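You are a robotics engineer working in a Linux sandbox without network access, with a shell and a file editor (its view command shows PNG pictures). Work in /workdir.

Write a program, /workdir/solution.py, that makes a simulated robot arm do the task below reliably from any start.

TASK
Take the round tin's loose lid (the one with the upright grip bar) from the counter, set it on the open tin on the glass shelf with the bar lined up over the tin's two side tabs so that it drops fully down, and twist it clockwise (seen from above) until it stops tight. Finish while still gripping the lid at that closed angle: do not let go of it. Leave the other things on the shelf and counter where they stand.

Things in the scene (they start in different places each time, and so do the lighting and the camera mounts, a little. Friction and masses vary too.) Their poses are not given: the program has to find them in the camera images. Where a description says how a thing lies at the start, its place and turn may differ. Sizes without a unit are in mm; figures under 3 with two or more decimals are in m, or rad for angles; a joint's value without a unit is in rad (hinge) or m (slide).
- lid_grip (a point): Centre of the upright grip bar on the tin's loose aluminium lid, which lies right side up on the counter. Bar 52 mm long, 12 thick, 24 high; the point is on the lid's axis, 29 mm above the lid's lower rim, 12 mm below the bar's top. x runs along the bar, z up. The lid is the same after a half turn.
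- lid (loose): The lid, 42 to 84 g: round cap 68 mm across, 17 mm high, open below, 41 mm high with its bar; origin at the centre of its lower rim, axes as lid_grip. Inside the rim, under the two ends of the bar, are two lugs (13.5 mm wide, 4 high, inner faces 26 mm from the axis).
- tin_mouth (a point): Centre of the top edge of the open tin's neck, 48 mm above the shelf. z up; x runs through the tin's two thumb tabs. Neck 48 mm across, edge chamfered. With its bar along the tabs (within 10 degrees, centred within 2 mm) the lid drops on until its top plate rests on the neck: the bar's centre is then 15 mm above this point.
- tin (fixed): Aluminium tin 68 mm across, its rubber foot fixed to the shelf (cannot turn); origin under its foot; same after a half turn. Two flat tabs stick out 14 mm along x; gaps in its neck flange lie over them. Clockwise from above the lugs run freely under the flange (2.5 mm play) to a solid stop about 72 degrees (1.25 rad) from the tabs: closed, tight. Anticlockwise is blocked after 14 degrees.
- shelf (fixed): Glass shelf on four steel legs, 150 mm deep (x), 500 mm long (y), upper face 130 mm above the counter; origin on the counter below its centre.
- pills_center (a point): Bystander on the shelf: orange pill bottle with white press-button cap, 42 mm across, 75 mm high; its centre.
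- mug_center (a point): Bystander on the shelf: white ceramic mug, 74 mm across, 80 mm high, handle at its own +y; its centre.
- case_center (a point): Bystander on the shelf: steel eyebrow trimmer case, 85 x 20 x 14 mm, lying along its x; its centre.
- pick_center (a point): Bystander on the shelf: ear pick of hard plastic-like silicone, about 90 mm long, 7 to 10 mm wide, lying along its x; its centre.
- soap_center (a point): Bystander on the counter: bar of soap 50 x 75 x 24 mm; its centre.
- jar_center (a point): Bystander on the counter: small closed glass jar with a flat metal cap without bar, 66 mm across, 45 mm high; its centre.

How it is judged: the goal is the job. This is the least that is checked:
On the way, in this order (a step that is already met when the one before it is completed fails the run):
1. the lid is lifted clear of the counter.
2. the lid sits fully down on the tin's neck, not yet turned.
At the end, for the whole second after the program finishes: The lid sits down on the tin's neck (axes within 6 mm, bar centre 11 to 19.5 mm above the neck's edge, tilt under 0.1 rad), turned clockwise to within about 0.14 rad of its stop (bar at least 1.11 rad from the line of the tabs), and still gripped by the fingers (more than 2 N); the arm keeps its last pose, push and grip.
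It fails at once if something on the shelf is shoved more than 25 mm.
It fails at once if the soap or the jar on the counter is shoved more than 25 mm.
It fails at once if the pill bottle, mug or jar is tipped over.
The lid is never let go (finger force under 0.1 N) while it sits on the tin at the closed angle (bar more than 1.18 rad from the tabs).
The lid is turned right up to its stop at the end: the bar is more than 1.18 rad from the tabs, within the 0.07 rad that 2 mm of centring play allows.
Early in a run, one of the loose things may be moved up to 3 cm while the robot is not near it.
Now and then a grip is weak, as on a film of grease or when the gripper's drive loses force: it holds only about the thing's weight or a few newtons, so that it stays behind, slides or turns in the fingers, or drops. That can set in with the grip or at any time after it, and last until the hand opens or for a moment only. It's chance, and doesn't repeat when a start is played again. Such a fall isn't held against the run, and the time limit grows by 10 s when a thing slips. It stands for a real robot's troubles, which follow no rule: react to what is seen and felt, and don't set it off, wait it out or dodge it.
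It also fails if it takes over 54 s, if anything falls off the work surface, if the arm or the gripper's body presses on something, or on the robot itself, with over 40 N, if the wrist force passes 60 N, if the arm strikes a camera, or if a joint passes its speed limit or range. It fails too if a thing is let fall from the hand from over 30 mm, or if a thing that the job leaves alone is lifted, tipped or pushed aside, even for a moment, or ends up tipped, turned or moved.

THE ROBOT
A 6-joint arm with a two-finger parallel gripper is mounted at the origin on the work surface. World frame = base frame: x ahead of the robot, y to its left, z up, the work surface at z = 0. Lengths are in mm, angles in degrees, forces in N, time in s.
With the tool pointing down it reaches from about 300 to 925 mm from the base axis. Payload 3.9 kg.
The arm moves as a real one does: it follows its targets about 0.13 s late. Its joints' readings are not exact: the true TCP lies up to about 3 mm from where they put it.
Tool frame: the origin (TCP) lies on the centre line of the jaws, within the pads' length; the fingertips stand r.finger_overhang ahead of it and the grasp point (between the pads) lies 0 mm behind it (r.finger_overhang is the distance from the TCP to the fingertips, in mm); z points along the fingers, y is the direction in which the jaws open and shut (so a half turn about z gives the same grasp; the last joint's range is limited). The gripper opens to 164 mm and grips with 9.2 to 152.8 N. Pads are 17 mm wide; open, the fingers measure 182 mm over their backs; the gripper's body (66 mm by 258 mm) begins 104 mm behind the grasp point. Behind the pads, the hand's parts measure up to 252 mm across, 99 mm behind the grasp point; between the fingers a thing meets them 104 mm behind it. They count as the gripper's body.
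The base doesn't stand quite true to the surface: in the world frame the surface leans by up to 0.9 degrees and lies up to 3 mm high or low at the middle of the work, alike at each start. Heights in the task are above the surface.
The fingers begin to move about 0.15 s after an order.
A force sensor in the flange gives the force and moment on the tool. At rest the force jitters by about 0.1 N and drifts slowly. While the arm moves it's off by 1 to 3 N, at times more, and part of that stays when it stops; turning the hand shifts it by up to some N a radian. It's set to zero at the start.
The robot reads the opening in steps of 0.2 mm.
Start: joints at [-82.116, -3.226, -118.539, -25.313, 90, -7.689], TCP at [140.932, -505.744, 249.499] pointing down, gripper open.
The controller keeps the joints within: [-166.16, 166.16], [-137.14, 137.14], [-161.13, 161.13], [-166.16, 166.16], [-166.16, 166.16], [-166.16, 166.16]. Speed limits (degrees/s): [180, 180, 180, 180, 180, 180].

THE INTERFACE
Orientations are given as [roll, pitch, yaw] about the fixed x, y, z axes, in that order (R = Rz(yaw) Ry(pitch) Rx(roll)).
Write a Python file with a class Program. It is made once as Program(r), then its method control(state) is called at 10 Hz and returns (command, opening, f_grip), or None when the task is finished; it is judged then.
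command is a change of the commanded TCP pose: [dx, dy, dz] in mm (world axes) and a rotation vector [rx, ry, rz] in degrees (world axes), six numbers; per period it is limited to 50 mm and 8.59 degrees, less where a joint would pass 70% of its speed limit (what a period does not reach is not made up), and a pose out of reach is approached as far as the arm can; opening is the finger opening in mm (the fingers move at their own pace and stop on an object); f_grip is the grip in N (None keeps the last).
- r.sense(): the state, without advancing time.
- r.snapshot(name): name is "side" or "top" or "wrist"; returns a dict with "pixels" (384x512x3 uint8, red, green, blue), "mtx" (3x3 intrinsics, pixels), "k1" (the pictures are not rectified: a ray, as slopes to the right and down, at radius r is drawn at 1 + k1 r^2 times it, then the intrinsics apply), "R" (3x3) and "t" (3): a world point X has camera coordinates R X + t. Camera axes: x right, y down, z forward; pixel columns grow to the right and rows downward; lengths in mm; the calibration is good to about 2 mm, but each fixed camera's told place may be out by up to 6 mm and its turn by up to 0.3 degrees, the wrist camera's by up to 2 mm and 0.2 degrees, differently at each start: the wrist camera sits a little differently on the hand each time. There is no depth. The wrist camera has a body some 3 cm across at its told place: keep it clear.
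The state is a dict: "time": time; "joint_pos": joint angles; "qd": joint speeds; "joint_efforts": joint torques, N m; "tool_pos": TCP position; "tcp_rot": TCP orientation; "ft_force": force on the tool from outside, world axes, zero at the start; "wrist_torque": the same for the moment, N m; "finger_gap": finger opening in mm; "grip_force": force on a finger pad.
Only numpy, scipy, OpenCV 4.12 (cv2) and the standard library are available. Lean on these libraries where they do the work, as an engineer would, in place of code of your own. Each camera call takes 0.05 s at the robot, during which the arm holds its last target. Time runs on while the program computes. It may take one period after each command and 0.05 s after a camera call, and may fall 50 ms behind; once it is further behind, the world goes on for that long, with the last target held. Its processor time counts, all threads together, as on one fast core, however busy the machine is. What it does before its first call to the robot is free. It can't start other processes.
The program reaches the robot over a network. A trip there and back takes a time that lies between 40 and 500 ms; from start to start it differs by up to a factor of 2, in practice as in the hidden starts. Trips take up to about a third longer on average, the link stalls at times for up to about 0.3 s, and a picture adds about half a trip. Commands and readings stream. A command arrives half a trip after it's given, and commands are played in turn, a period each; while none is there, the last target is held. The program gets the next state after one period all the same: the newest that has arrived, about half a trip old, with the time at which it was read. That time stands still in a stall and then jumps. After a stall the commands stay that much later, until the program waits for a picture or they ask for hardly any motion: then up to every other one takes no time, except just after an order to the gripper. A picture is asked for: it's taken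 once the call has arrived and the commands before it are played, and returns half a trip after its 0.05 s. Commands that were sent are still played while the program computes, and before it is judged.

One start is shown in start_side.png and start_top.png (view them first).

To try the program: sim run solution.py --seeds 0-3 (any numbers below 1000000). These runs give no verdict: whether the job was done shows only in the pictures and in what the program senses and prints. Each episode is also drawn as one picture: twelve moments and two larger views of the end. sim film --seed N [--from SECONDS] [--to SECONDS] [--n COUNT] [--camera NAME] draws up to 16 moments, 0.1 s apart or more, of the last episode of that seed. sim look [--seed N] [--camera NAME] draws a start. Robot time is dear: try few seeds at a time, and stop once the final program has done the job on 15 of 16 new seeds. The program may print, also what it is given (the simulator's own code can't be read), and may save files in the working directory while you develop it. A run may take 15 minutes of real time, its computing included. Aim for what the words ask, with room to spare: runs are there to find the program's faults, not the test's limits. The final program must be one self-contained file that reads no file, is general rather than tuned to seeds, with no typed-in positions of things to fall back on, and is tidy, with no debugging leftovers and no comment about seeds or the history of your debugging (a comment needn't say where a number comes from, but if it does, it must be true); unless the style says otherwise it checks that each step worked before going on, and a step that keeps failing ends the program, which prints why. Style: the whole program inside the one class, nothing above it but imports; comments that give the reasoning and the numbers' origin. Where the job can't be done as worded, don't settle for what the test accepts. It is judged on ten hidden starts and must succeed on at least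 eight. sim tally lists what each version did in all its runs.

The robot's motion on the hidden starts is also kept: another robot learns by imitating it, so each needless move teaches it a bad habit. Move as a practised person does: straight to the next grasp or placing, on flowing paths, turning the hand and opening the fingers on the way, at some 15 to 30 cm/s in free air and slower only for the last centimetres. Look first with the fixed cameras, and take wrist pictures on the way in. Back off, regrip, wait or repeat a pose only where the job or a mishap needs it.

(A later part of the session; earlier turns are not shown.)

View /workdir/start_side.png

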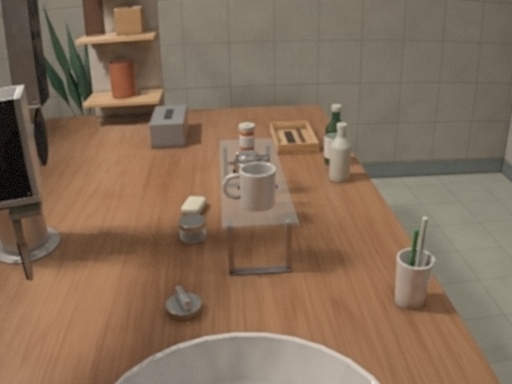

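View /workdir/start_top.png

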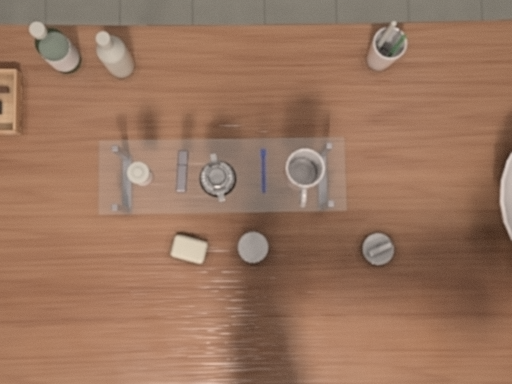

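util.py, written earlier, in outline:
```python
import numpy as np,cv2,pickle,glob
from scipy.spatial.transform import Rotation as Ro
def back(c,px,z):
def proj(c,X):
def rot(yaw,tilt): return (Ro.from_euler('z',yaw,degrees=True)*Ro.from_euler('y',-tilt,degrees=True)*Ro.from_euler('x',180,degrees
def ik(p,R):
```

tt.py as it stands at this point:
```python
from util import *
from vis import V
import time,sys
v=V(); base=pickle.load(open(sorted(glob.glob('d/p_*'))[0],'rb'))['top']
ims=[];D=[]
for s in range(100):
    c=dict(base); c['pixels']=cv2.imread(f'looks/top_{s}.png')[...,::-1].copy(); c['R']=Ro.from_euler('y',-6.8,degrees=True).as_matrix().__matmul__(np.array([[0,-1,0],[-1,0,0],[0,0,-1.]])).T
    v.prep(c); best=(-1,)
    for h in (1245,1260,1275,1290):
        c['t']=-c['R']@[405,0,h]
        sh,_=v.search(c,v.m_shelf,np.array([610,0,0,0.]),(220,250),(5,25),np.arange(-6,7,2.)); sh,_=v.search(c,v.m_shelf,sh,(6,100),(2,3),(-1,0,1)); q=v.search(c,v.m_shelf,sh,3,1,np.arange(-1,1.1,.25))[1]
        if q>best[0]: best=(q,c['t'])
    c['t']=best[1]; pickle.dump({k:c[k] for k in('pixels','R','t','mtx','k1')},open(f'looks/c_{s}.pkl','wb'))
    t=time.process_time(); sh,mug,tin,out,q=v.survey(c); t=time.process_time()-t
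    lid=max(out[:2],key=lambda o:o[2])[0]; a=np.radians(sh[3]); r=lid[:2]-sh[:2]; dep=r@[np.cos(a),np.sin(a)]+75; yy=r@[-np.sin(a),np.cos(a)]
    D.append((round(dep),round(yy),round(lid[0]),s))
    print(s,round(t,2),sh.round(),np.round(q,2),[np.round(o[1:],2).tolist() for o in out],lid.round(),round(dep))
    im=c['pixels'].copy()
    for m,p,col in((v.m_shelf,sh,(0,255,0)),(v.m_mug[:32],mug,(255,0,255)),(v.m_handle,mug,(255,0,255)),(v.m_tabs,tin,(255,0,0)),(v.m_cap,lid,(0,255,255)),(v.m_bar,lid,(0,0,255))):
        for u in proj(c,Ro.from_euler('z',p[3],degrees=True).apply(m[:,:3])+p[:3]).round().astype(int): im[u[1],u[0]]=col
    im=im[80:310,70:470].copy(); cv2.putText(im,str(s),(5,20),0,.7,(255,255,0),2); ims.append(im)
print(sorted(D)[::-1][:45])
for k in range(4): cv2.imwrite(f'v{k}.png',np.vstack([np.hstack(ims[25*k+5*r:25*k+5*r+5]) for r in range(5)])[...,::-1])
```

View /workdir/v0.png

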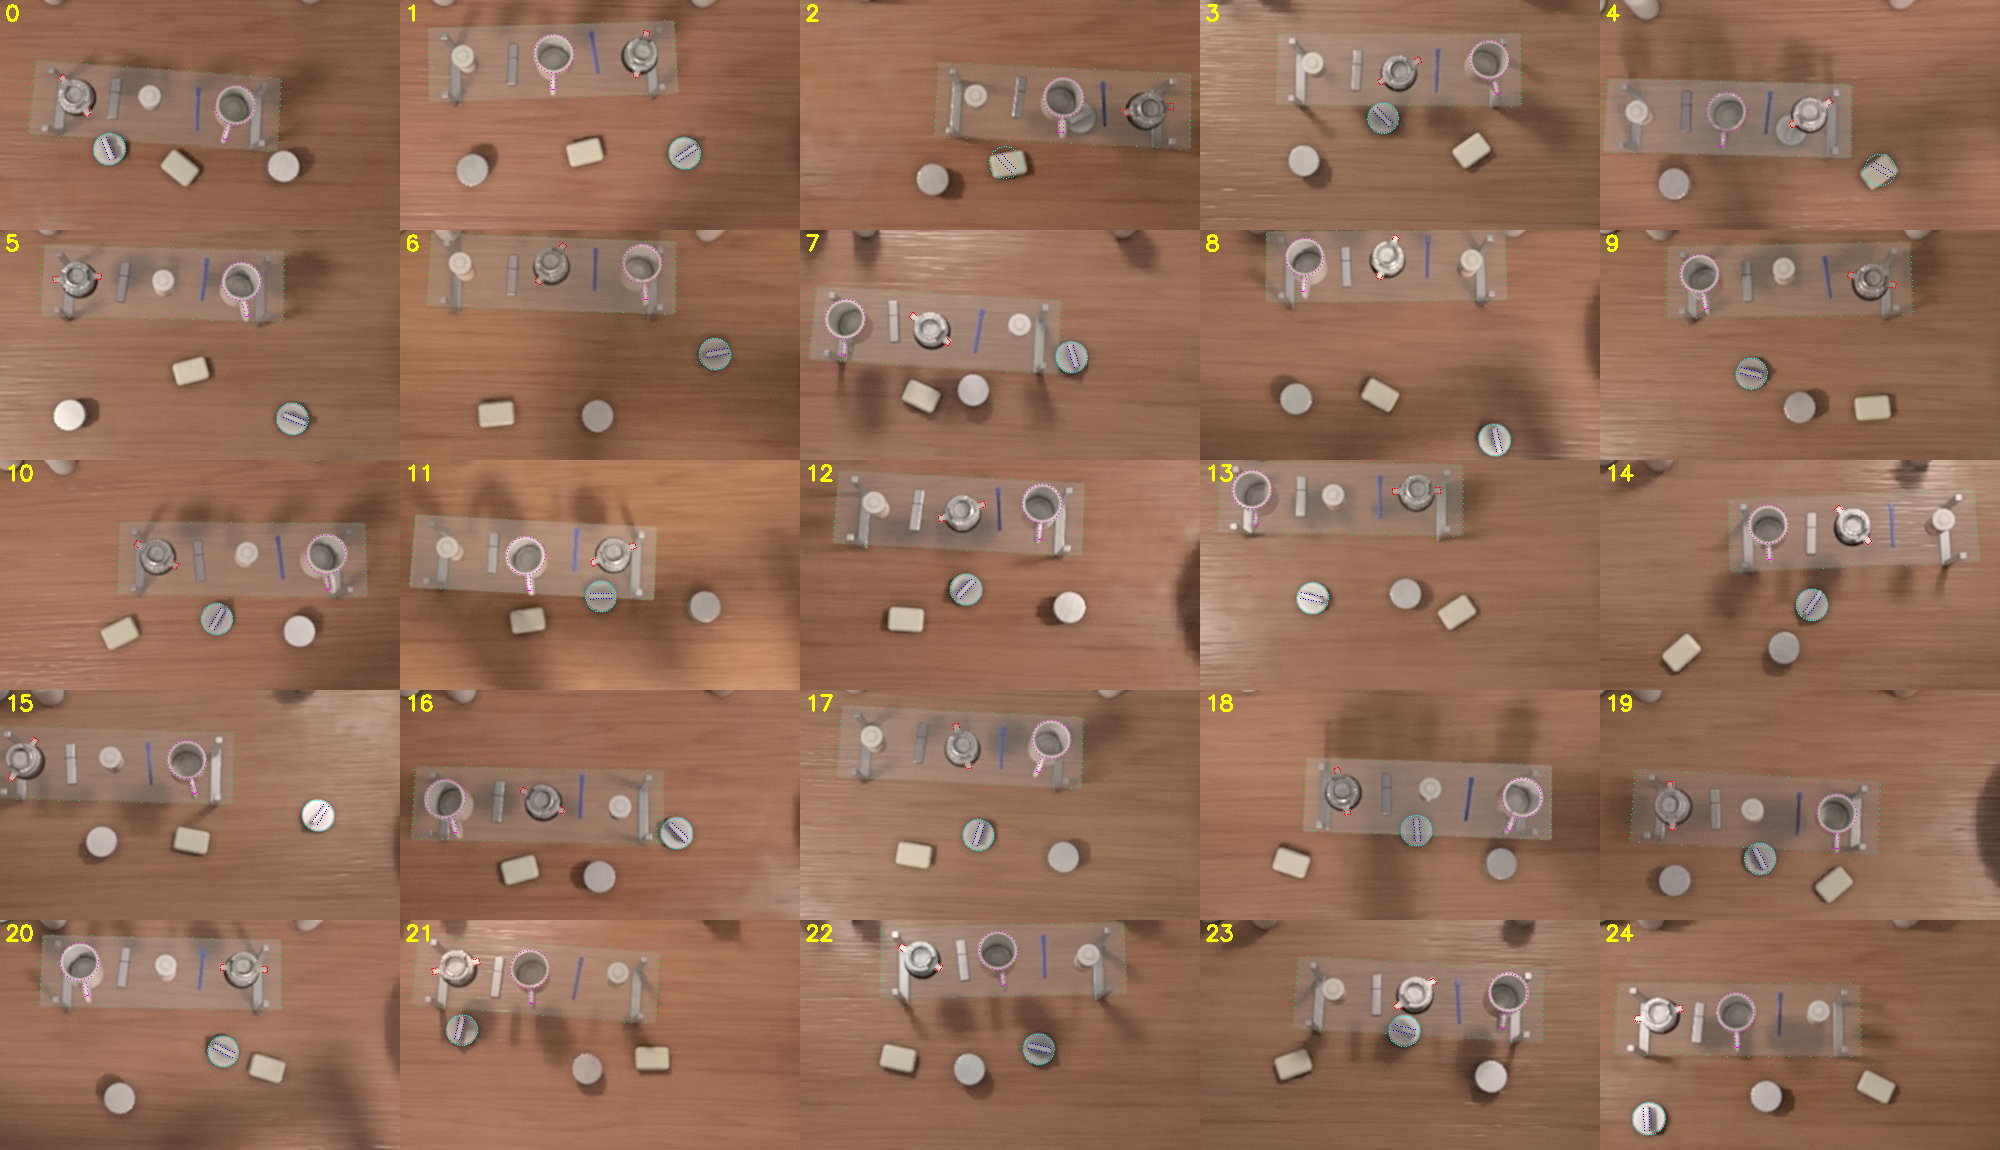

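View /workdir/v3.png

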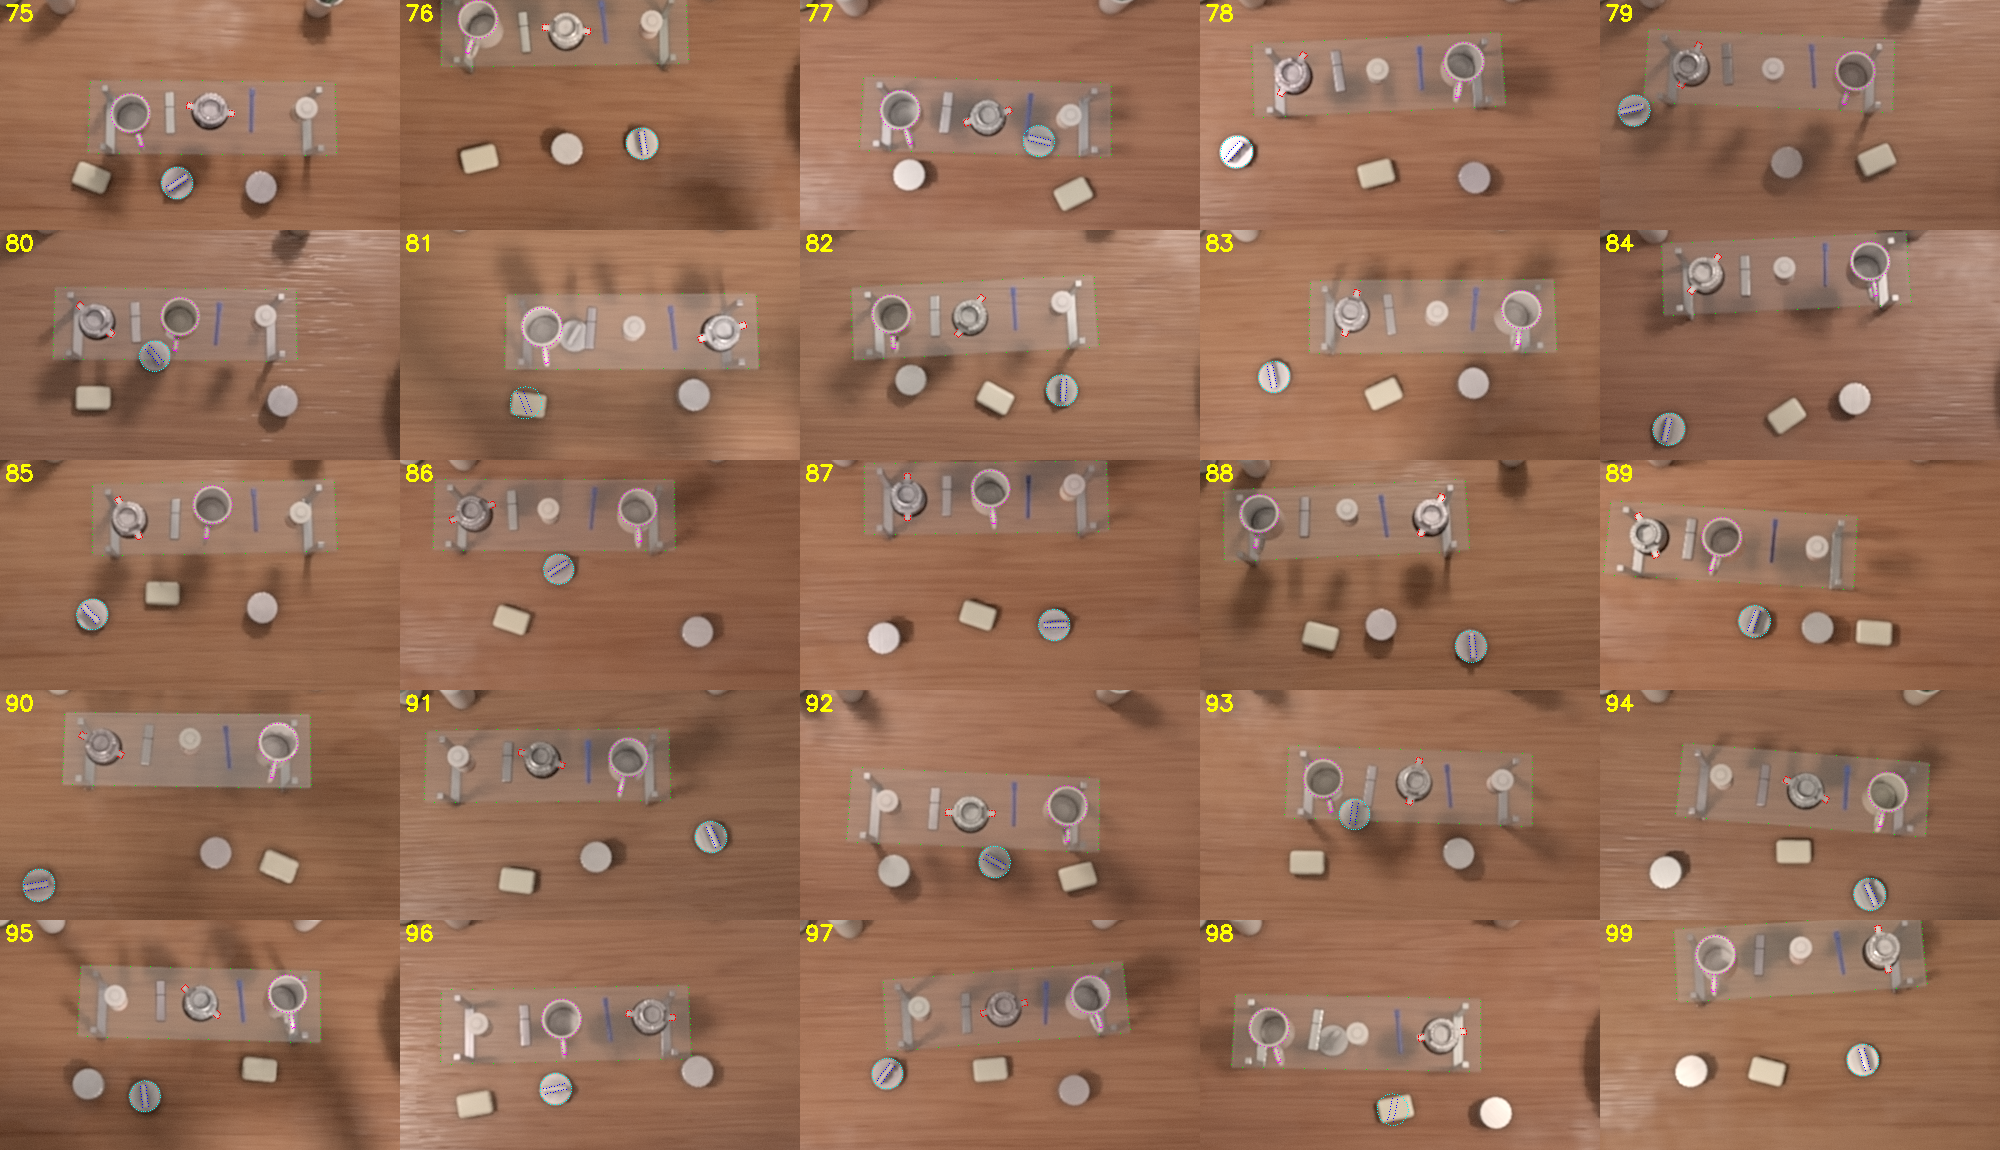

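```bash
cd /workdir; cat > solution.py <<'E'
import itertools
from collections import deque

import cv2
import numpy as np
from scipy.interpolate import BPoly
from scipy.optimize import minimize
from scipy.spatial.transform import Rotation


class Program:
    """Takes the lid from the counter, seats it on the tin and twists it shut.

    A thing's pose is [x, y, z, yaw]. A hand pose is [x, y, z, yaw, tilt]: the jaw axis
    stays level, yaw is the heading of the camera side, and a positive tilt leans the hand
    back from that heading. Units are mm, degrees, N and s.

    The job is a generator that sleeps one control period at each yield. It fills a queue of
    hand poses which control() plays out, so the arm moves on while a picture is worked on.
    """

    # Sizes from the task. The tin's z is that of the shelf's origin, on the counter.
    CAP_RADIUS, CAP_HEIGHT, BAR_WIDTH, LID_HEIGHT = 34, 17, 12, 41
    SHELF_TOP = 130
    MOUTH = SHELF_TOP + 48
    SEAT = MOUTH + 15 - 29          # height of the seated lid's rim
    TALLEST = SHELF_TOP + 80        # top of the mug
    STOP_ANGLE, CLOSED_ANGLE = 72, 67.6
    GLASS_BOTTOM = 124              # judged from pictures

    # Link lengths, from a least-squares fit of TCP readings to joint readings.
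    SHOULDER, SIDE_STEP, UPPER_ARM, FOREARM, WRIST, TOOL = 273.5, 70.2, 423.0, 355.6, 222.7, 294.3
    # The controller's joint ranges less 2 to 4 degrees; joint 5 is kept off its singularity.
    JOINT_LOW = np.array([-162, -133, -159, -163.5, 18, -162])
    JOINT_HIGH = np.array([162, 133, -15, 163.5, 162, 162])

    FAST, NEAR, CREEP = 270, 110, 12    # mm/s: free air, closing in, expecting contact
    GRIP = 45                           # N; holds the 0.8 N lid and gives torque to spare
    SNUG, ROOMY = 4, 16                 # least and wished-for clearance, mm
    TRIES = 4

    class Failure(Exception):
        """A step keeps failing; the message says which."""

    def __init__(self, r):
        self.r = r
        self.overhang = r.finger_overhang
        self.state = self.pose = self.job = None
        self.queue = deque()
        self.opening, self.force = 164.0, self.GRIP
        self.make_models()

    def control(self, state):
        self.state = state
        if self.job is None:
            self.pose = np.r_[state["tool_pos"], state["tcp_rot"][2], 0.0]
            self.job = self.run()
        try:
            next(self.job)
        except StopIteration:
            return None
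        except self.Failure as why:
            self.report(f"giving up: {why}")
            return None
        old = self.pose
        self.pose = self.queue.popleft() if self.queue else old
        turn = Rotation.from_matrix(self.axes(self.pose) @ self.axes(old).T)
        return np.r_[self.pose[:3] - old[:3], turn.as_rotvec(degrees=True)], self.opening, self.force

    def report(self, text):
        print(f"{self.state['time']:5.1f} s  {text}")

    # ------------------------------------------------------------------ the job

    def run(self):
        self.survey()
        for _ in range(self.TRIES):
            if (yield from self.pick()) and (yield from self.carry()) and (yield from self.seat()):
                yield from self.twist()
                return
            yield from self.recover()
        raise self.Failure("the lid could not be brought onto the tin")

    def pick(self):
        """Grips the lid, first drawing it out if it lies too far under the shelf."""
        grasp = self.plan_grasp()
        if self.pose[2] > 100:
            yield from self.go_to_lookout(grasp)
            shot = self.picture("wrist")
            self.move(grasp["path"], self.NEAR, start=0.6)
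            yield
            if not self.find_lid_closely(shot):
                self.report("the lid is not where it was seen")
                return False
            yield
            grasp = self.plan_grasp()
        if not (yield from self.close_on(grasp)):
            return False
        if grasp["kind"] == "edge":
            yield from self.draw_out(grasp)
            return (yield from self.pick())
        return True

    def go_to_lookout(self, grasp):
        self.opening = grasp["opening"]
        lookout, inward = grasp["path"][0], grasp["path"][2] - grasp["path"][0]
        reach = np.linalg.norm(lookout[:3] - self.pose[:3])
        routes = []
        for lead, pull in itertools.product((0.15, 0.3, 0.5), (0, 70, 140)):
            late = lookout.copy()
            late[:3] -= inward[:3] / np.linalg.norm(inward[:3]) * min(lead * reach, 200)
            late[:2] += (self.pose[:2] - lookout[:2]) * 0.1
            late[4] *= 1 - lead
            early = (2 * self.pose + lookout) / 3
            early[2], early[4] = max(self.pose[2], lookout[2]), 0
            early[:2] *= (np.hypot(*self.pose[:2]) - pull) / np.hypot(*early[:2])
            routes.append(self.curve(self.pose, early, late, lookout))
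        self.move(self.clearest(routes, grasp["opening"]), self.FAST, end=0.25)
        yield from self.arrive()

    def close_on(self, grasp):
        """Moves in on the lid and grips it. True if the jaws stop at the width expected."""
        self.report(f"{grasp['kind']} grip at {grasp['pose'].round()}, {grasp['room']:.0f} mm clear")
        self.grasp, self.opening = grasp, grasp["opening"]
        self.move(self.way_in(grasp), self.NEAR, start=0.7 * bool(self.queue), gentle=True)
        if not (yield from self.arrive(limit=12)):
            self.report("touched something on the way to the lid")
            return False
        self.opening, self.force = 0.0, self.GRIP
        yield from self.jaws_still()
        if not self.holding():
            self.report(f"missed the lid: jaws at {self.state['finger_gap']:.1f} mm")
            return False
        self.in_hand = self.lid - np.r_[self.pose[:3], self.pose[3]]
        self.in_hand[:3] = self.spin(-self.pose[3]) @ self.in_hand[:3]
        return True

    def draw_out(self, grasp):
        """Slides the pinched lid to where it can be gripped properly, and lets go."""
        self.move(grasp["pull"], self.NEAR)
        yield from self.arrive(limit=15)
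        self.lid[:2] += self.pose[:2] - grasp["pose"][:2]
        self.opening = grasp["opening"]
        yield from self.wait(3)
        if not self.find_lid_closely(self.picture("wrist")):
            raise self.Failure("lost sight of the lid while drawing it out")

    def carry(self):
        """Lifts the lid and brings it to where the wrist camera sees the tin past it."""
        self.move(self.way_out(), self.FAST, end=0.1)
        while self.queue:
            if not self.holding():
                self.report("the lid slipped out of the fingers")
                return False
            yield
        return True

    def seat(self):
        """Lowers the lid onto the neck by sight and touch. True once it is fully down."""
        for _ in range(self.TRIES):
            lookout = self.pose.copy()
            yield from self.wait(1)
            shot = self.picture("wrist")
            if not (self.holding() and self.find_lid_in_hand(shot)):
                self.report("the lid is no longer held as it should be")
                return False
            self.find_tin_closely(shot)
            yaw = lookout[3] + self.wrap(self.tin[3] - self.in_hand[3] - lookout[3])
            goal = self.hand_for(np.r_[self.tin[:2], self.tin[2] + self.SEAT], yaw)
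            hover = self.raised(goal, self.MOUTH - self.SEAT + 4)
            self.move(self.curve(self.pose, self.raised(hover, 22), hover), self.NEAR, end=0.3, gentle=True)
            yield from self.arrive(limit=15)
            yield from self.press_down(goal[2] - 6)
            short = self.state["tool_pos"][2] - goal[2]
            self.report(f"lid down, {short:+.1f} mm from the height of its seat")
            if abs(short) < 5 and self.holding():
                return True
            self.move(self.curve(self.pose, self.raised(hover, 30), lookout), self.NEAR)
            yield from self.arrive()
        raise self.Failure("the lid does not drop onto the neck")

    def press_down(self, lowest):
        """Creeps down until the lid bears, then eases off to a light push."""
        self.rest = self.state["ft_force"].copy()
        while self.pose[2] > lowest and self.felt()[2] < 4:
            self.queue.append(self.raised(self.pose, -self.CREEP / 10) + self.give_way())
            yield
        self.queue.append(self.raised(self.pose, self.state["tool_pos"][2] - self.pose[2]))
        yield from self.wait(3)

    def twist(self):
        start = self.pose[3]
        rest = self.state["wrist_torque"][2]
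        step = 0
        while start - self.pose[3] < self.STOP_ANGLE + 14:
            if self.state["wrist_torque"][2] - rest > 0.3:
                break
            left = self.STOP_ANGLE - 8 - (start - self.pose[3])
            step = min(step + 1.5, 6, max(1, left / 3))
            self.queue.append(self.turned(self.pose, -step) + self.give_way())
            yield
        yield from self.wait(4)
        self.report(f"turned {start - self.pose[3]:.1f}")
        self.find_lid_in_hand(self.picture("wrist"))

    def recover(self):
        raise self.Failure("no recovery")
        yield

    # ------------------------------------------------------------------ moving and feeling

    def move(self, path, speed, start=0.0, end=0.0, gentle=False):
        """Queues a path. start and end are the shares of full speed at its two ends."""
        steps = np.diff(path, axis=0)
        length = np.linalg.norm(steps[:, :3], axis=1)
        if gentle:
            speed = np.minimum(speed, 35 + 3 * np.cumsum(length[::-1])[::-1])
        # Turns stay under the 86 deg/s and joints under the 126 deg/s at which the
        # controller would cut a command short.
        least = np.max([length / speed, np.linalg.norm(steps[:, 3:], axis=1) / 75,
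                        np.abs(np.diff(self.arm(path)[0], axis=0)).max(1) / 100], axis=0) + 1e-6
        done = np.cumsum(least) - least / 2
        ramp = 0.4                  # s from rest to full speed
        share = np.sqrt(np.minimum(start ** 2 + 2 * done / ramp, end ** 2 + 2 * (least.sum() - done) / ramp))
        times = np.r_[0, np.cumsum(least / np.minimum(share, 1))]
        ticks = np.linspace(0, times[-1], int(np.ceil(times[-1] * 10)) + 1)[1:]
        self.queue = deque(np.column_stack([np.interp(ticks, times, column) for column in path.T]))

    def arrive(self, limit=25):
        """Waits for the queue to run out. False if a force over limit stopped the arm."""
        self.rest = self.state["ft_force"].copy()
        while self.queue:
            if np.linalg.norm(self.felt()) > limit:
                self.queue = deque([np.r_[self.state["tool_pos"], self.pose[3:]]])
                yield
                return False
            yield
        return True

    @staticmethod
    def wait(periods):
        for _ in range(periods):
            yield

    def jaws_still(self):
        yield from self.wait(3)
        for _ in range(20):
            gap = self.state["finger_gap"]
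            yield
            if self.state["grip_force"] > self.force / 2 and abs(self.state["finger_gap"] - gap) < 0.5:
                return

    def holding(self):
        return abs(self.state["finger_gap"] - self.grasp["width"]) < 5

    def felt(self):
        return self.state["ft_force"] - self.rest

    def give_way(self):
        """A small step along a sideways force, so that the neck can centre the lid."""
        side = self.felt()[:2]
        size = np.linalg.norm(side)
        return np.r_[side / max(size, 1) * np.clip(0.02 * (size - 4), 0, 0.3), 0, 0, 0]

    # ------------------------------------------------------------------ geometry

    @staticmethod
    def wrap(angle):
        """The lid and the tin are the same after a half turn."""
        return (angle + 90) % 180 - 90

    @staticmethod
    def spin(yaw):
        c, s = np.cos(np.radians(yaw)), np.sin(np.radians(yaw))
        return np.array([[c, -s, 0], [s, c, 0], [0, 0, 1]])

    @staticmethod
    def axes(poses):
        """Tool axes, as matrix columns, of one or many hand poses."""
        yaw, tilt = np.radians(poses[..., 3]), np.radians(poses[..., 4])
        cy, sy, ct, st = np.cos(yaw), np.sin(yaw), np.cos(tilt), np.sin(tilt)
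        entries = [cy * ct, sy, cy * st, sy * ct, -cy, sy * st, st, 0 * st, -ct]
        return np.stack(entries, -1).reshape(yaw.shape + (3, 3))

    @staticmethod
    def raised(pose, height):
        return pose + [0, 0, height, 0, 0]

    def hand_for(self, place, yaw):
        """The hand pose, with this yaw, that holds the lid level at place."""
        return np.r_[place - self.spin(yaw) @ self.in_hand[:3], yaw, self.grasp["pose"][4]]

    def turned(self, pose, angle):
        """The pose turned about the held lid's axis."""
        return self.hand_for(pose[:3] + self.spin(pose[3]) @ self.in_hand[:3], pose[3] + angle)

    @staticmethod
    def curve(*poses):
        """Bezier curve on these poses. It is drawn in polar coordinates about the base, so
        that a long move swings round the base rather than cutting in close to it."""
        c = np.array(poses, float)
        c[:, 0], c[:, 1] = np.hypot(c[:, 0], c[:, 1]), np.arctan2(c[:, 1], c[:, 0])
        p = BPoly(c[:, None], [0, 1])(np.linspace(0, 1, 49))
        return np.c_[p[:, 0] * np.cos(p[:, 1]), p[:, 0] * np.sin(p[:, 1]), p[:, 2:]]

    def arm(self, poses):
        """Joint angles for hand poses, and the two ends of the forearm."""
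        axes, up = self.axes(poses), np.array([0, 0, 1.0])
        x, y, z = axes[..., 0], axes[..., 1], axes[..., 2]
        head = poses[:, :3] - self.TOOL * z
        q1 = np.arctan2(head[:, 1], head[:, 0]) - np.arcsin(self.SIDE_STEP / np.hypot(*head[:, :2].T))
        out = np.c_[np.cos(q1), np.sin(q1), 0 * q1]
        side = np.cross(up, out)

        def link(angle):
            return out * np.sin(angle)[:, None] + up * np.cos(angle)[:, None]

        pitch = np.arctan2(-z[:, 2], np.vecdot(z, out))
        wrist = head - self.WRIST * link(pitch) - self.SIDE_STEP * side
        r, h = np.vecdot(wrist, out), wrist[:, 2] - self.SHOULDER
        d, a, b = np.hypot(r, h), self.UPPER_ARM, self.FOREARM
        q2 = np.arctan2(r, h) - np.arccos(np.clip((a * a + d * d - b * b) / (2 * a * d), -1, 1))
        q3 = -np.arccos(np.clip((d * d - a * a - b * b) / (2 * a * b), -1, 1))
        q5 = np.pi / 2 + np.arcsin(np.vecdot(z, side))
        q6 = np.arctan2(-np.vecdot(y, link(pitch)), np.vecdot(x, link(pitch)))
        # Of joint 6's full turns, the one is taken that the yaw has been wound up to.
        q6 += 2 * np.pi * np.round((q1 - np.radians(poses[:, 3]) - q6) / (2 * np.pi))
        joints = np.degrees(np.c_[q1, q2, q3, pitch - q2 + q3, q5, q6])
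        return joints, self.SHOULDER * up + a * link(q2), wrist

    def hand_distance(self, poses, points, opening):
        """Least distance from the hand, as boxes, to points (one set, or a set per pose).
        The body's section is from the task, the other sizes are judged from pictures."""
        jaw = opening / 2
        boxes = [((-33, -129, -240), (33, 129, -104)),                  # body
                 ((-26, -1, -104), (26, jaw + 46, -97)),                # finger carriages
                 ((-13, jaw, -100), (13, jaw + 20, -35)),               # finger roots
                 ((-9, jaw, -35), (9, jaw + 10, self.overhang)),        # pads
                 ((-42, -42, -365), (42, 42, -240)),                    # last joint
                 ((60, -20, -244), (101, 20, -203))]                    # camera
        local = ((points - poses[:, None, :3]) @ self.axes(poses)).astype("f4")
        local = np.ascontiguousarray(np.moveaxis(local, -1, 0))
        local[1] = np.abs(local[1])
        least = np.inf
        for low, high in np.array(boxes, "f4")[..., None, None]:
            beyond = np.maximum(np.maximum(low - local, local - high), 0)
            least = np.minimum(least, (beyond * beyond).sum(0).min(1))
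        return np.sqrt(least)

    def arm_room(self, poses):
        """Room that the arm leaves itself at each pose; 0 if it can't take the pose."""
        joints, elbow, wrist = self.arm(poses)
        forearm = wrist[:, None] + np.linspace(0, 1, 8)[:, None] * (elbow - wrist)[:, None]
        # The forearm and the wrist's housing are about 45 mm in radius, the base column 55.
        room = np.min([self.hand_distance(poses, forearm, 0) - 40, wrist[:, 2] - 50,
                       np.hypot(*wrist[:, :2].T) - 100], axis=0)
        return np.maximum(room, 0) * ((joints >= self.JOINT_LOW) & (joints <= self.JOINT_HIGH)).all(1)

    def room(self, poses, opening, lid_offset=None):
        """Clearance at each pose, for the arm, the hand and, if it is held, the lid."""
        room = self.arm_room(poses)
        able = room > 0
        if able.any():
            room[able] = np.minimum(room[able], self.hand_distance(poses[able], self.obstacles, opening))
        if lid_offset is not None:
            room = np.minimum(room, self.lid_room(poses[:, :3] + self.axes(poses) @ lid_offset))
        return room

    def lid_room(self, places):
        apart = self.obstacles - places[:, None]
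        across = np.hypot(apart[..., 0], apart[..., 1]) - self.CAP_RADIUS
        above = np.abs(apart[..., 2] - self.LID_HEIGHT / 2) - self.LID_HEIGHT / 2
        return np.hypot(np.maximum(across, 0), np.maximum(above, 0)).min(1)

    def map_obstacles(self):
        """Points on all that the hand must keep off. What stands on the shelf is taken as
        one block as tall as the mug, from which only the mug's handle sticks out."""
        def grid(xs, ys, zs):
            return np.array(list(itertools.product(xs, ys, zs)), float)

        glass = self.GLASS_BOTTOM, self.SHELF_TOP
        shelf = np.vstack([grid([-75], np.linspace(-250, 250, 51), glass),
                           grid(np.linspace(-75, 75, 13), (-250, 250), glass),
                           grid((-60, -50), (-215, -205, 205, 215), np.arange(5, 124, 16)),
                           grid(np.arange(-40, 61, 20), (-218, -202, 202, 218), [5]),
                           grid([-58], np.linspace(-230, 230, 24), (150, 180, self.TALLEST)),
                           grid((-29, 0, 29, 58), np.linspace(-230, 230, 17), [self.TALLEST]),
                           grid((-29, 0, 29, 58), (-230, 230), (150, 180))])
        handle = grid((55, 70), (-6, 6), (148, 164, 180, 196))
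        self.obstacles = np.vstack([shelf @ self.spin(self.shelf[3]).T + self.shelf[:3],
                                    handle @ self.spin(self.mug[3]).T + self.mug[:3], self.clutter])

    # ------------------------------------------------------------------ planning

    def clearest(self, paths, opening, lid_offset=None, must=True):
        """The first of the paths with room to spare, or else the one with the most. Near its
        ends a path can't have more room than the ends have, so less is asked for there."""
        best, most = None, 0
        for path in paths:
            room = self.room(path[::2], opening, lid_offset)
            gone = np.r_[0, np.cumsum(np.linalg.norm(np.diff(path[::2, :3], axis=0), axis=1))]
            wanted = np.minimum(np.minimum(room[0] + 0.05 * gone, room[-1] + 0.05 * (gone[-1] - gone)), self.ROOMY)
            share = (room / np.maximum(wanted, 1)).min()
            if share > most:
                best, most = path, share
            if most > 0.9:
                break
        if most > 0.4:
            return best
        if must:
            raise self.Failure("there is no clear way for the arm")
        return None

    def grips(self, kind):
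        """Hand poses for one kind of grip, with the jaws' opening and closed width.

        bar:  across the grip bar. It turns the lid by its shape, so it is the first choice.
        cap:  across the round cap, at any yaw; for where the shelf is in the way of the
              258 mm wide hand.
        edge: a pinch of the cap short of its middle, good only for drawing the lid out.
        """
        tilts = (-20, -10, 0, 8, 14, 20, 24, 27, 30, 32, 34)
        yaws = self.shelf[3] + np.r_[np.arange(-100, -9, 10), -4, 0, 4, np.arange(10, 101, 10)]
        if kind == "bar":
            yaws = self.wrap(self.lid[3]) + np.array([-180, 0, 180])
            backs, opening, width = (0, 10), 40, self.BAR_WIDTH
        elif kind == "cap":
            backs, opening, width = (0, 5), 88, 2 * self.CAP_RADIUS
        else:
            yaws = self.shelf[3] + np.array([-3, 0, 3])
            tilts, backs, opening, width = np.arange(22, 39), (20, 25, 29, 33), 84, 62
        yaw, tilt, back = np.array(list(itertools.product(yaws, tilts, backs)), float).T
        # The pads' lowest corner stays 5 mm above the cap (bar grip) or the counter.
        corner = self.overhang * np.cos(np.radians(tilt)) + 8.5 * np.abs(np.sin(np.radians(tilt)))
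        height = corner + 5 + (self.CAP_HEIGHT if kind == "bar" else 0)
        shift = np.c_[-back * np.cos(np.radians(yaw)), -back * np.sin(np.radians(yaw)), height]
        return np.c_[self.lid[:3] + shift, yaw, tilt], back, opening, width

    def plan_grasp(self):
        """The cheapest grip that has a clear way in and lets the lid be twisted shut."""
        for kinds in (("bar", "cap"), ("edge",)):
            options = []
            for kind in kinds:
                poses, back, opening, width = self.grips(kind)
                # A degree of tilt costs as much as 6 of yaw and a mm of room as much as 30.
                cost = (np.abs(poses[:, 3] - self.pose[3]) / 6 * (1 if self.pose[2] > 200 else 4)
                        + np.abs(poses[:, 4]) + back + 40 * (kind == "cap"))
                if self.pose[2] < 100 and kind == "bar":
                    cost += 100         # open round the cap, the jaws need not back off
                room = self.room(poses, opening)
                cost += 5 * np.maximum(self.ROOMY - room, 0)
                options += [dict(kind=kind, pose=p, opening=opening, width=width, room=m, cost=c)
                            for p, m, c in zip(poses, room, cost) if m >= self.SNUG]
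                if any(option["cost"] < 40 for option in options):
                    break
            for grasp in sorted(options, key=lambda option: option["cost"])[:25]:
                if grasp["kind"] == "edge":
                    grasp["pull"] = self.way_to_pull(grasp)
                    useful = grasp["pull"] is not None
                else:
                    useful = self.yaw_on_tin(grasp["pose"], self.lid[3] - grasp["pose"][3]) is not None
                if useful:
                    grasp["path"] = self.clearest(self.ways_in(grasp["pose"]), grasp["opening"], must=False)
                    if grasp["path"] is not None:
                        return grasp
        raise self.Failure("the lid lies where the hand can't reach it")

    def ways_in(self, goal):
        """Last legs, from a lookout 115 mm up. Near the base the elbow can't fold enough for
        a tilted hand up there, so the hand may come in more upright and tilt on the way."""
        along = np.r_[self.axes(goal)[:, 2], 0, 0]
        for keep, lean in itertools.product((1, 0.6, 0.3, 0), (1, 1.4, 0.6)):
            lookout = goal - 115 * along / -along[2] * [lean, lean, 1, 0, 0]
            lookout[4] *= keep
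            yield self.curve(lookout, goal - 40 * along - [0, 0, 0, 0, goal[4] * (1 - keep) * 0.15], goal)

    def way_in(self, grasp):
        """Joins the planned last leg from wherever the hand is."""
        goal, planned = grasp["pose"], grasp["path"]
        if self.pose[2] < 60:
            ways = [self.curve(self.pose, goal)]
        else:
            rest = planned[np.abs(planned[:-8, 2] - self.pose[2]).argmin():]
            fade = np.clip(np.linspace(1, -0.3, len(rest)), 0, 1)[:, None]
            ways = [rest + (self.pose - rest[0]) * fade ** 2 * (3 - 2 * fade),
                    self.curve(self.pose, planned[0], planned[0], planned[30], goal)]
        return self.clearest(ways, grasp["opening"])

    def way_to_pull(self, grasp):
        """Straight out from under the shelf. The hand straightens on the way, pivoting on the
        pads' front corners, because joint 4 would run out nearer the base."""
        start, outward = grasp["pose"], -self.spin(self.shelf[3])[:, 0]
        depth = 75 - (self.lid[:3] - self.shelf[:3]) @ outward
        for left in (-15, 0, 12):
            far = np.linspace(0, depth - left, 25)
            path = start + np.c_[np.outer(far, outward), 0 * far, -0.22 * far]
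            corner = self.axes(path) @ [8.5, 0, self.overhang]
            path[:, :3] -= corner - corner[0]
            if (self.room(path, grasp["opening"]).min() > 0.75 * self.SNUG
                    and self.lid_room(self.lid[:3] + np.outer(far, outward)).min() > self.SNUG):
                return path
        return None

    def yaw_on_tin(self, pose, bar_in_hand):
        """Of the yaws that put the bar over the tabs, the nearest from which the arm can
        make the whole twist; None if there is none."""
        yaws = self.wrap(self.tin[3] - bar_in_hand) + np.array([-180, 0, 180])
        for yaw in sorted(yaws, key=lambda a: abs(a - pose[3]) + abs(a)):
            place = self.tin[:3] + [0, 0, self.SEAT + pose[2] - self.lid[2]]
            sweep = [np.r_[place, yaw - turn, pose[4]] for turn in np.linspace(-6, self.STOP_ANGLE + 12, 7)]
            if self.arm_room(np.array(sweep + [self.raised(sweep[0], 30)])).min() > self.SNUG:
                return yaw
        return None

    def way_out(self):
        """From the grip up to a lookout by the tin: the lid is above the mug's height there,
        and stands off towards the robot and away from the camera so as not to hide the tin."""
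        start, tilt = self.pose, self.pose[4]
        yaw = self.yaw_on_tin(start, self.in_hand[3])
        if yaw is None:
            raise self.Failure("the arm can't twist the lid as it is held")
        front = -self.spin(self.shelf[3])[:, 0]
        aside = 0.8 * front - self.spin(yaw)[:, 0]
        aside *= (62 + 0.6 * abs(tilt)) / np.linalg.norm(aside)
        lookout = self.hand_for(self.tin[:3] + aside + [0, 0, self.TALLEST + 14], yaw)
        while abs(lookout[4]) > 3 and self.arm_room(lookout[None])[0] < self.ROOMY:
            lookout[4] *= 0.85
        along = np.r_[self.axes(start)[:, 2], 0, 0]

        def ways():
            for rise, keep, back in itertools.product((0, 70), (1, 0.4, -0.2), (0, 50, 100, 160)):
                back = np.r_[front * back, 0, 0]
                high = (2 * start + lookout) / 3 + back
                high[2], high[4] = 0.75 * lookout[2] + rise, tilt * keep
                late = (start + 4 * lookout) / 5 + back / 2
                late[2], late[4] = lookout[2] + 25 + rise / 2, lookout[4] * (1 + keep) / 2
                for low in (start - 70 * along + back * 0.6, ):
                    low[4] = tilt * (1 + keep) / 2
                    yield self.curve(start, start - 30 * along, low, high, late, lookout)

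        offset = self.axes(start).T @ self.spin(start[3]) @ self.in_hand[:3]
        return self.clearest(ways(), self.grasp["width"], offset)

    # ------------------------------------------------------------------ seeing

    @staticmethod
    def ring(radius, z, light=0, grey=0, either=0, n=32, arc=(0, 360)):
        """An edge model has a row per point: its place, its outward normal in the plane, and
        weights for 'lighter inside', 'greyer inside' and 'a step in lightness either way'."""
        a = np.radians(np.linspace(*arc, 2 * n + 1)[1::2])
        return np.array([(radius * c, radius * s, z, c, s, light, grey, either)
                         for c, s in zip(np.cos(a), np.sin(a))])

    @staticmethod
    def line(start, end, z, n, light=0, grey=0, either=0):
        """A straight edge, with the inside on its left."""
        dx, dy = np.subtract(end, start) / np.hypot(*np.subtract(end, start))
        return np.array([(x, y, z, dy, -dx, light, grey, either)
                         for x, y in np.linspace(start, end, 2 * n + 1)[1::2]])

    def make_models(self):
        """Sizes that the task doesn't give (the tin's foot, flange, bore and tab width, the
        mug's wall and handle) are measured from pictures."""
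        ring, line = self.ring, self.line

        def twice(*parts):
            half = np.vstack(parts)
            return np.vstack([half, half * [-1, -1, 1, -1, -1, 1, 1, 1]])

        self.shelf_model = twice(line((75, -250), (75, 250), 128, 14, grey=1),
                                 line((75, 250), (-75, 250), 128, 8, grey=1))
        self.front_model = line((-75, 240), (-75, -240), self.GLASS_BOTTOM + 2, 60, grey=1)
        self.mug_model = np.vstack([ring(37, self.TALLEST, light=0.3, grey=1), ring(33, self.TALLEST, light=-1)])
        self.handle_model = np.vstack([line((66, 4), (38, 4), 198, 4, light=1, grey=1),
                                       line((38, -4), (66, -4), 198, 4, light=1, grey=1)])
        self.cap_model = ring(self.CAP_RADIUS, self.CAP_HEIGHT, grey=1, n=40)
        self.bar_model = twice(line((26, 6), (-26, 6), self.LID_HEIGHT, 9, either=1))
        self.lid_model = np.vstack([ring(self.CAP_RADIUS, self.CAP_HEIGHT, grey=0.7, either=0.5, n=96),
                                    twice(line((26, 6), (-26, 6), self.LID_HEIGHT, 16, either=0.7),
                                          line((26, -6), (26, 6), self.LID_HEIGHT, 4, either=0.7))])
        self.tin_model = np.vstack([ring(37.5, 132, light=-1), ring(30, 174.5, light=0.7), ring(35, 160, grey=1)])
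        self.tabs_model = twice(line((36, -6), (48, -6), 162, 5, light=0.5, grey=1),
                                line((48, -6), (48, 6), 162, 5, light=0.5, grey=1),
                                line((48, 6), (36, 6), 162, 5, light=0.5, grey=1))
        self.neck_model = np.vstack([ring(20, self.MOUTH, light=-1, n=64), self.tabs_model,
                                     twice(ring(30, 174.5, light=0.7, either=0.3, n=24, arc=(32, 148)),
                                           ring(24.3, 174.5, light=-0.5, n=24, arc=(32, 148)))])

    def picture(self, camera):
        """A snapshot with its edge images: of log lightness, and of greyness, which tells metal
        and glass from the orange wood whatever the shadows."""
        shot = dict(self.r.snapshot(camera))
        rgb = shot["pixels"].astype("f4") + 5
        shot["grey"] = np.log((rgb[..., 1] + rgb[..., 2]) / (2 * rgb[..., 0]))
        slopes = []
        for image, gain in ((np.log(rgb[..., 0] + rgb[..., 1] + rgb[..., 2]), 1), (shot["grey"], 3)):
            image = cv2.GaussianBlur(image, (0, 0), 0.9)
            slopes += [cv2.Sobel(image, -1, *order, scale=-gain / 8) for order in ((1, 0), (0, 1))]
        shot["edges"] = cv2.merge(slopes)
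        return shot

    @staticmethod
    def project(shot, points):
        p = points @ shot["R"].T + shot["t"]
        u, v = p[..., 0] / np.maximum(p[..., 2], 1), p[..., 1] / np.maximum(p[..., 2], 1)
        swell, m = 1 + shot["k1"] * (u * u + v * v), shot["mtx"]
        return np.stack([u * swell * m[0, 0] + m[0, 2], v * swell * m[1, 1] + m[1, 2]], -1)

    def score(self, shot, model, places, yaw):
        """How well the model's edges show in the picture, for each of the places."""
        places, spin = np.atleast_2d(places), self.spin(yaw)
        points = model[:, :3] @ spin.T
        middle = points + places.mean(0)
        tangent = self.project(shot, middle + model[:, [4, 3]] * [-1, 1] @ spin.T[:2]) - self.project(shot, middle)
        tx, ty = (tangent / (np.linalg.norm(tangent, axis=1, keepdims=True) + 1e-9)).T.astype("f4")
        slopes = cv2.remap(shot["edges"], self.project(shot, points + places[:, None]).astype("f4"),
                           None, cv2.INTER_LINEAR)
        light, grey = (slopes[..., k + 1] * tx - slopes[..., k] * ty for k in (0, 2))
        # Square roots keep a few glints from outweighing a whole faint outline.
        light, grey = (step / np.sqrt(np.abs(step) + 0.02) for step in (light, grey))
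        return (light @ model[:, 5] + grey @ model[:, 6] + np.abs(light) @ model[:, 7]) / len(model)

    def search(self, shot, model, pose, span, step, turns=(0,)):
        """The best pose on a grid round pose, and its score."""
        xs, ys = (np.arange(-(a // b), a // b + 1) * b for a, b in np.broadcast(np.add(span, [0, 0]), step))
        places = pose[:3] + np.stack(np.meshgrid(xs, ys, 0.0), -1).reshape(-1, 3)
        scores = np.array([self.score(shot, model, places, pose[3] + turn) for turn in turns])
        i, j = np.unravel_index(scores.argmax(), scores.shape)
        return np.r_[places[j], pose[3] + turns[i]], scores[i, j]

    def refine(self, shot, model, pose):
        """Polishes a pose, its height too, which shows in the outline's size. Height is varied
        along the line of sight, so that it hardly mixes with the other three."""
        sight = pose[:3] + [0, 0, model[:, 2].mean()] + shot["R"].T @ shot["t"]
        basis = np.diag([0.5, 0.5, 1, 1.5])
        basis[2, :3] = 2 * sight / sight[2]

        def misfit(change):
            trial = pose + change @ basis
            return -self.score(shot, model, trial[:3], trial[3])[0]

        fit = minimize(misfit, np.zeros(4), method="Nelder-Mead", options=dict(
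            initial_simplex=np.vstack([np.zeros(4), np.eye(4)]), xatol=0.05, fatol=1e-4, maxfev=150))
        return pose + fit.x @ basis, -fit.fun

    def outline(self, shot, pose, radius, heights):
        points = np.vstack([self.ring(radius, z)[:, :3] for z in heights]) + pose[:3]
        return cv2.convexHull(self.project(shot, points).round().astype("i4"))

    def hide(self, shot, pose, radius, heights):
        """Wipes a round thing's edges from the picture, so that no other model takes them."""
        cv2.fillConvexPoly(shot["edges"], self.outline(shot, pose, radius, heights), (0, 0, 0, 0))

    def find_bar(self, shot, pose):
        """The pose with the bar's yaw, and by how much that yaw stands out."""
        yaws = np.arange(0, 180, 4.0)
        scores = np.array([self.score(shot, self.bar_model, pose[:3], yaw)[0] for yaw in yaws])
        return np.r_[pose[:3], yaws[scores.argmax()]], scores.max() - np.median(scores)

    def survey(self):
        """Finds all things from above, and the wrist camera's place on the hand."""
        wrist, top = self.r.snapshot("wrist"), self.picture("top")
        hand = Rotation.from_euler("xyz", self.state["tcp_rot"], degrees=True).as_matrix()
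        self.mount = wrist["R"] @ hand, wrist["R"] @ self.state["tool_pos"] + wrist["t"]
        self.home = self.pose.copy()

        # The search covers the arm's reach, 300 to 925 mm.
        shelf, _ = self.search(top, self.shelf_model, np.array([612.0, 0, 0, 0]), (240, 300), (5, 30), range(-8, 9, 2))
        shelf, _ = self.search(top, self.shelf_model, shelf, (6, 120), (2, 3), (-1, 0, 1))
        self.shelf, sure = self.search(top, self.shelf_model, shelf, 3, 1, np.arange(-1, 1.1, 0.25))
        if sure < 0.12:
            raise self.Failure("the shelf is not to be seen")
        mug, _ = self.search(top, self.mug_model, self.shelf, (45, 230), 3)
        self.mug, _ = self.search(top, self.handle_model, mug, 0, 1, range(0, 360, 5))
        self.hide(top, self.mug, 42, (self.SHELF_TOP, self.TALLEST))
        tin, _ = self.search(top, self.tin_model, self.shelf, (45, 230), 3)
        tin, sure = self.search(top, self.tin_model, tin, 3, 1)
        self.tin, _ = self.search(top, self.tabs_model, tin, 2, 2, range(0, 180, 4))
        if sure < 0.08:
            raise self.Failure("the tin is not to be seen")
        self.find_lid_from_above(top)

    def find_lid_from_above(self, top):
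        """The jar's cap and the soap are discs of the lid's size too, but have no bar."""
        self.hide(top, self.mug, 42, (self.SHELF_TOP, self.TALLEST))
        self.hide(top, self.tin, 41, (self.SHELF_TOP, self.MOUTH))
        places = np.stack(np.meshgrid(np.arange(260, self.shelf[0] + 40, 4), np.arange(-450, 451, 4), 0.0), -1)
        places = places.reshape(-1, 3)
        scores = np.concatenate([self.score(top, self.cap_model, part, 0) for part in np.array_split(places, 12)])
        discs = []
        for _ in range(5):
            disc, round_ = self.search(top, self.cap_model, np.r_[places[scores.argmax()], 0], 4, 1)
            scores[np.linalg.norm(places - disc[:3], axis=1) < 55] = 0
            disc, bar = self.find_bar(top, disc)
            discs.append((min(round_, 0.25) * bar, disc))
        sure, self.lid = max(discs, key=lambda disc: disc[0])
        self.report(f"lid at {self.lid.round()}, tin at {self.tin.round()}")

        # Whatever else stands out from the wood, off the shelf, is taken to be as tall as the jar.
        level = np.uint8(np.clip(200 * (top["grey"] + 1), 0, 255))
        mask = np.uint8(cv2.subtract(level, cv2.medianBlur(level, 71)) > 32)
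        glass = self.shelf_model[:, :3] * [1.04, 1.02, 1] @ self.spin(self.shelf[3]).T + self.shelf[:3]
        corners = np.array([(x, y, 128) for x in (-79, 79) for y in (-254, 254)]) @ self.spin(self.shelf[3]).T
        cv2.fillConvexPoly(mask, cv2.convexHull(self.project(top, corners + self.shelf[:3]).round().astype("i4")), 0)
        cv2.fillConvexPoly(mask, self.outline(top, self.lid, 38, (0, self.CAP_HEIGHT)), 0)
        mask = cv2.morphologyEx(mask, cv2.MORPH_OPEN, np.ones((7, 7), "u1"))
        rim = mask - cv2.erode(mask, np.ones((3, 3), "u1"))
        u, v = self.project(top, places + [0, 0, 35]).round().astype(int).T
        spots = places[rim[v.clip(0, rim.shape[0] - 1), u.clip(0, rim.shape[1] - 1)] > 0][::2]
        self.clutter = np.vstack([spots + [0, 0, z] for z in (20, 45)])
        self.map_obstacles()

    def find_lid_closely(self, shot):
        """Finds the lid on the counter again, as it may have been moved 30 mm, and with it the
        shelf's front edge, which the top camera places up to a centimetre off."""
        lid, _ = self.search(shot, self.cap_model, self.lid, 45, 1.5)
        lid, _ = self.find_bar(shot, lid)
        lid, sure = self.refine(shot, self.lid_model, lid)
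        if sure < 0.12:
            return False
        self.lid = lid
        self.hide(shot, lid, 37, (0, self.CAP_HEIGHT))
        level = np.r_[self.shelf[:2], lid[2], self.shelf[3]]
        shelf, sure = self.search(shot, self.front_model, level, (16, 0), 0.5, np.arange(-0.75, 0.8, 0.25))
        if sure > 0.06:
            for thing in (self.mug, self.tin):
                thing[:3] += shelf[:3] - self.shelf[:3]
            self.shelf = shelf
            self.map_obstacles()
        return True

    def find_lid_in_hand(self, shot):
        """Measures the held lid from the TCP, in a frame in which it lies level."""
        held = dict(shot, R=self.mount[0] @ self.axes(self.grasp["pose"] * [0, 0, 0, 0, 1]).T, t=self.mount[1])
        lid, _ = self.search(held, self.lid_model, self.in_hand, 10, 1)
        lid, _ = self.search(held, self.lid_model, lid, 1, 1, range(-12, 13, 3))
        lid, sure = self.refine(held, self.lid_model, lid)
        if sure < 0.1:
            return False
        self.in_hand = lid
        self.hide(held, lid, 37, (0, self.CAP_HEIGHT))
        return True

    def find_tin_closely(self, shot):
        tin, _ = self.search(shot, self.neck_model, self.tin, 20, 1)
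        tin, _ = self.search(shot, self.neck_model, tin, 1, 1, range(-21, 22, 3))
        tin, sure = self.refine(shot, self.neck_model, tin)
        if sure < 0.05:
            raise self.Failure("the tin's neck is not to be seen")
        self.tin = tin
E
cat > off.py <<'E'
from util import *
import time,sys,io,contextlib
from solution import Program
w0=pickle.load(open(sorted(glob.glob('d/p_*'))[0],'rb'))
class R:
    finger_overhang=11.
    def snapshot(s,n): return s.top if n=='top' else w0['wrist']
def go(s):
    r=R(); r.top=pickle.load(open(f'looks/c_{s}.pkl','rb')); p=Program(r); p.state=w0['st']; p.pose=np.r_[p.state['tool_pos'],-74.4,0]
    T=[time.process_time()]
    with contextlib.redirect_stdout(io.StringIO()): p.survey()
    T.append(time.process_time()); l=p.spin(-p.shelf[3])@(p.lid-p.shelf)[:3]; out=f'{s} lid {p.lid.round()} depth {l[0]+75:.0f} y {l[1]:.0f} ncl {len(p.clutter)} '
    try:
        g=p.plan_grasp(); T.append(time.process_time())
        gen=p.go_to_lookout(g); next(gen); n1=len(p.queue); p.pose=g['path'][8]; T.append(time.process_time())
        g=p.plan_grasp(); p.way_in(g); T.append(time.process_time())
        if g['kind']=='edge':
            out+=f"EDGE {g['pose'][3:].round()} back {np.hypot(*(g['pose']-np.r_[p.lid,0])[:2]):.0f} room {g['room']:.0f} "; p.pose=g['pull'][-1]; p.lid[:2]+=p.pose[:2]-g['pose'][:2]; g=p.plan_grasp(); p.way_in(g)
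        out+=f"{g['kind']} {g['pose'][3:].round()} room {g['room']:.0f} "
        p.grasp=g;p.pose=g['pose'];p.in_hand=p.lid-p.pose[:4];p.in_hand[:3]=p.spin(-p.pose[3])@p.in_hand[:3]
        w=p.way_out(); p.move(w,p.FAST); T.append(time.process_time()); out+=f"look {w[-1].round()} n {n1} {len(p.queue)} len {np.linalg.norm(np.diff(w[:,:3],axis=0),axis=1).sum()/np.linalg.norm(w[-1,:3]-w[0,:3]):.2f}"
    except p.Failure as e:
        import traceback; out+=f'FAIL {e} '+str([f.name for f in traceback.extract_tb(e.__traceback__)][1:])
    print(out,np.diff(T).round(2)); return p
if __name__=='__main__':
    for s in (map(int,sys.argv[1:]) if sys.argv[1:] else range(100)): go(s)
E
export OMP_NUM_THREADS=1 OPENBLAS_NUM_THREADS=1; python3 off.py
```

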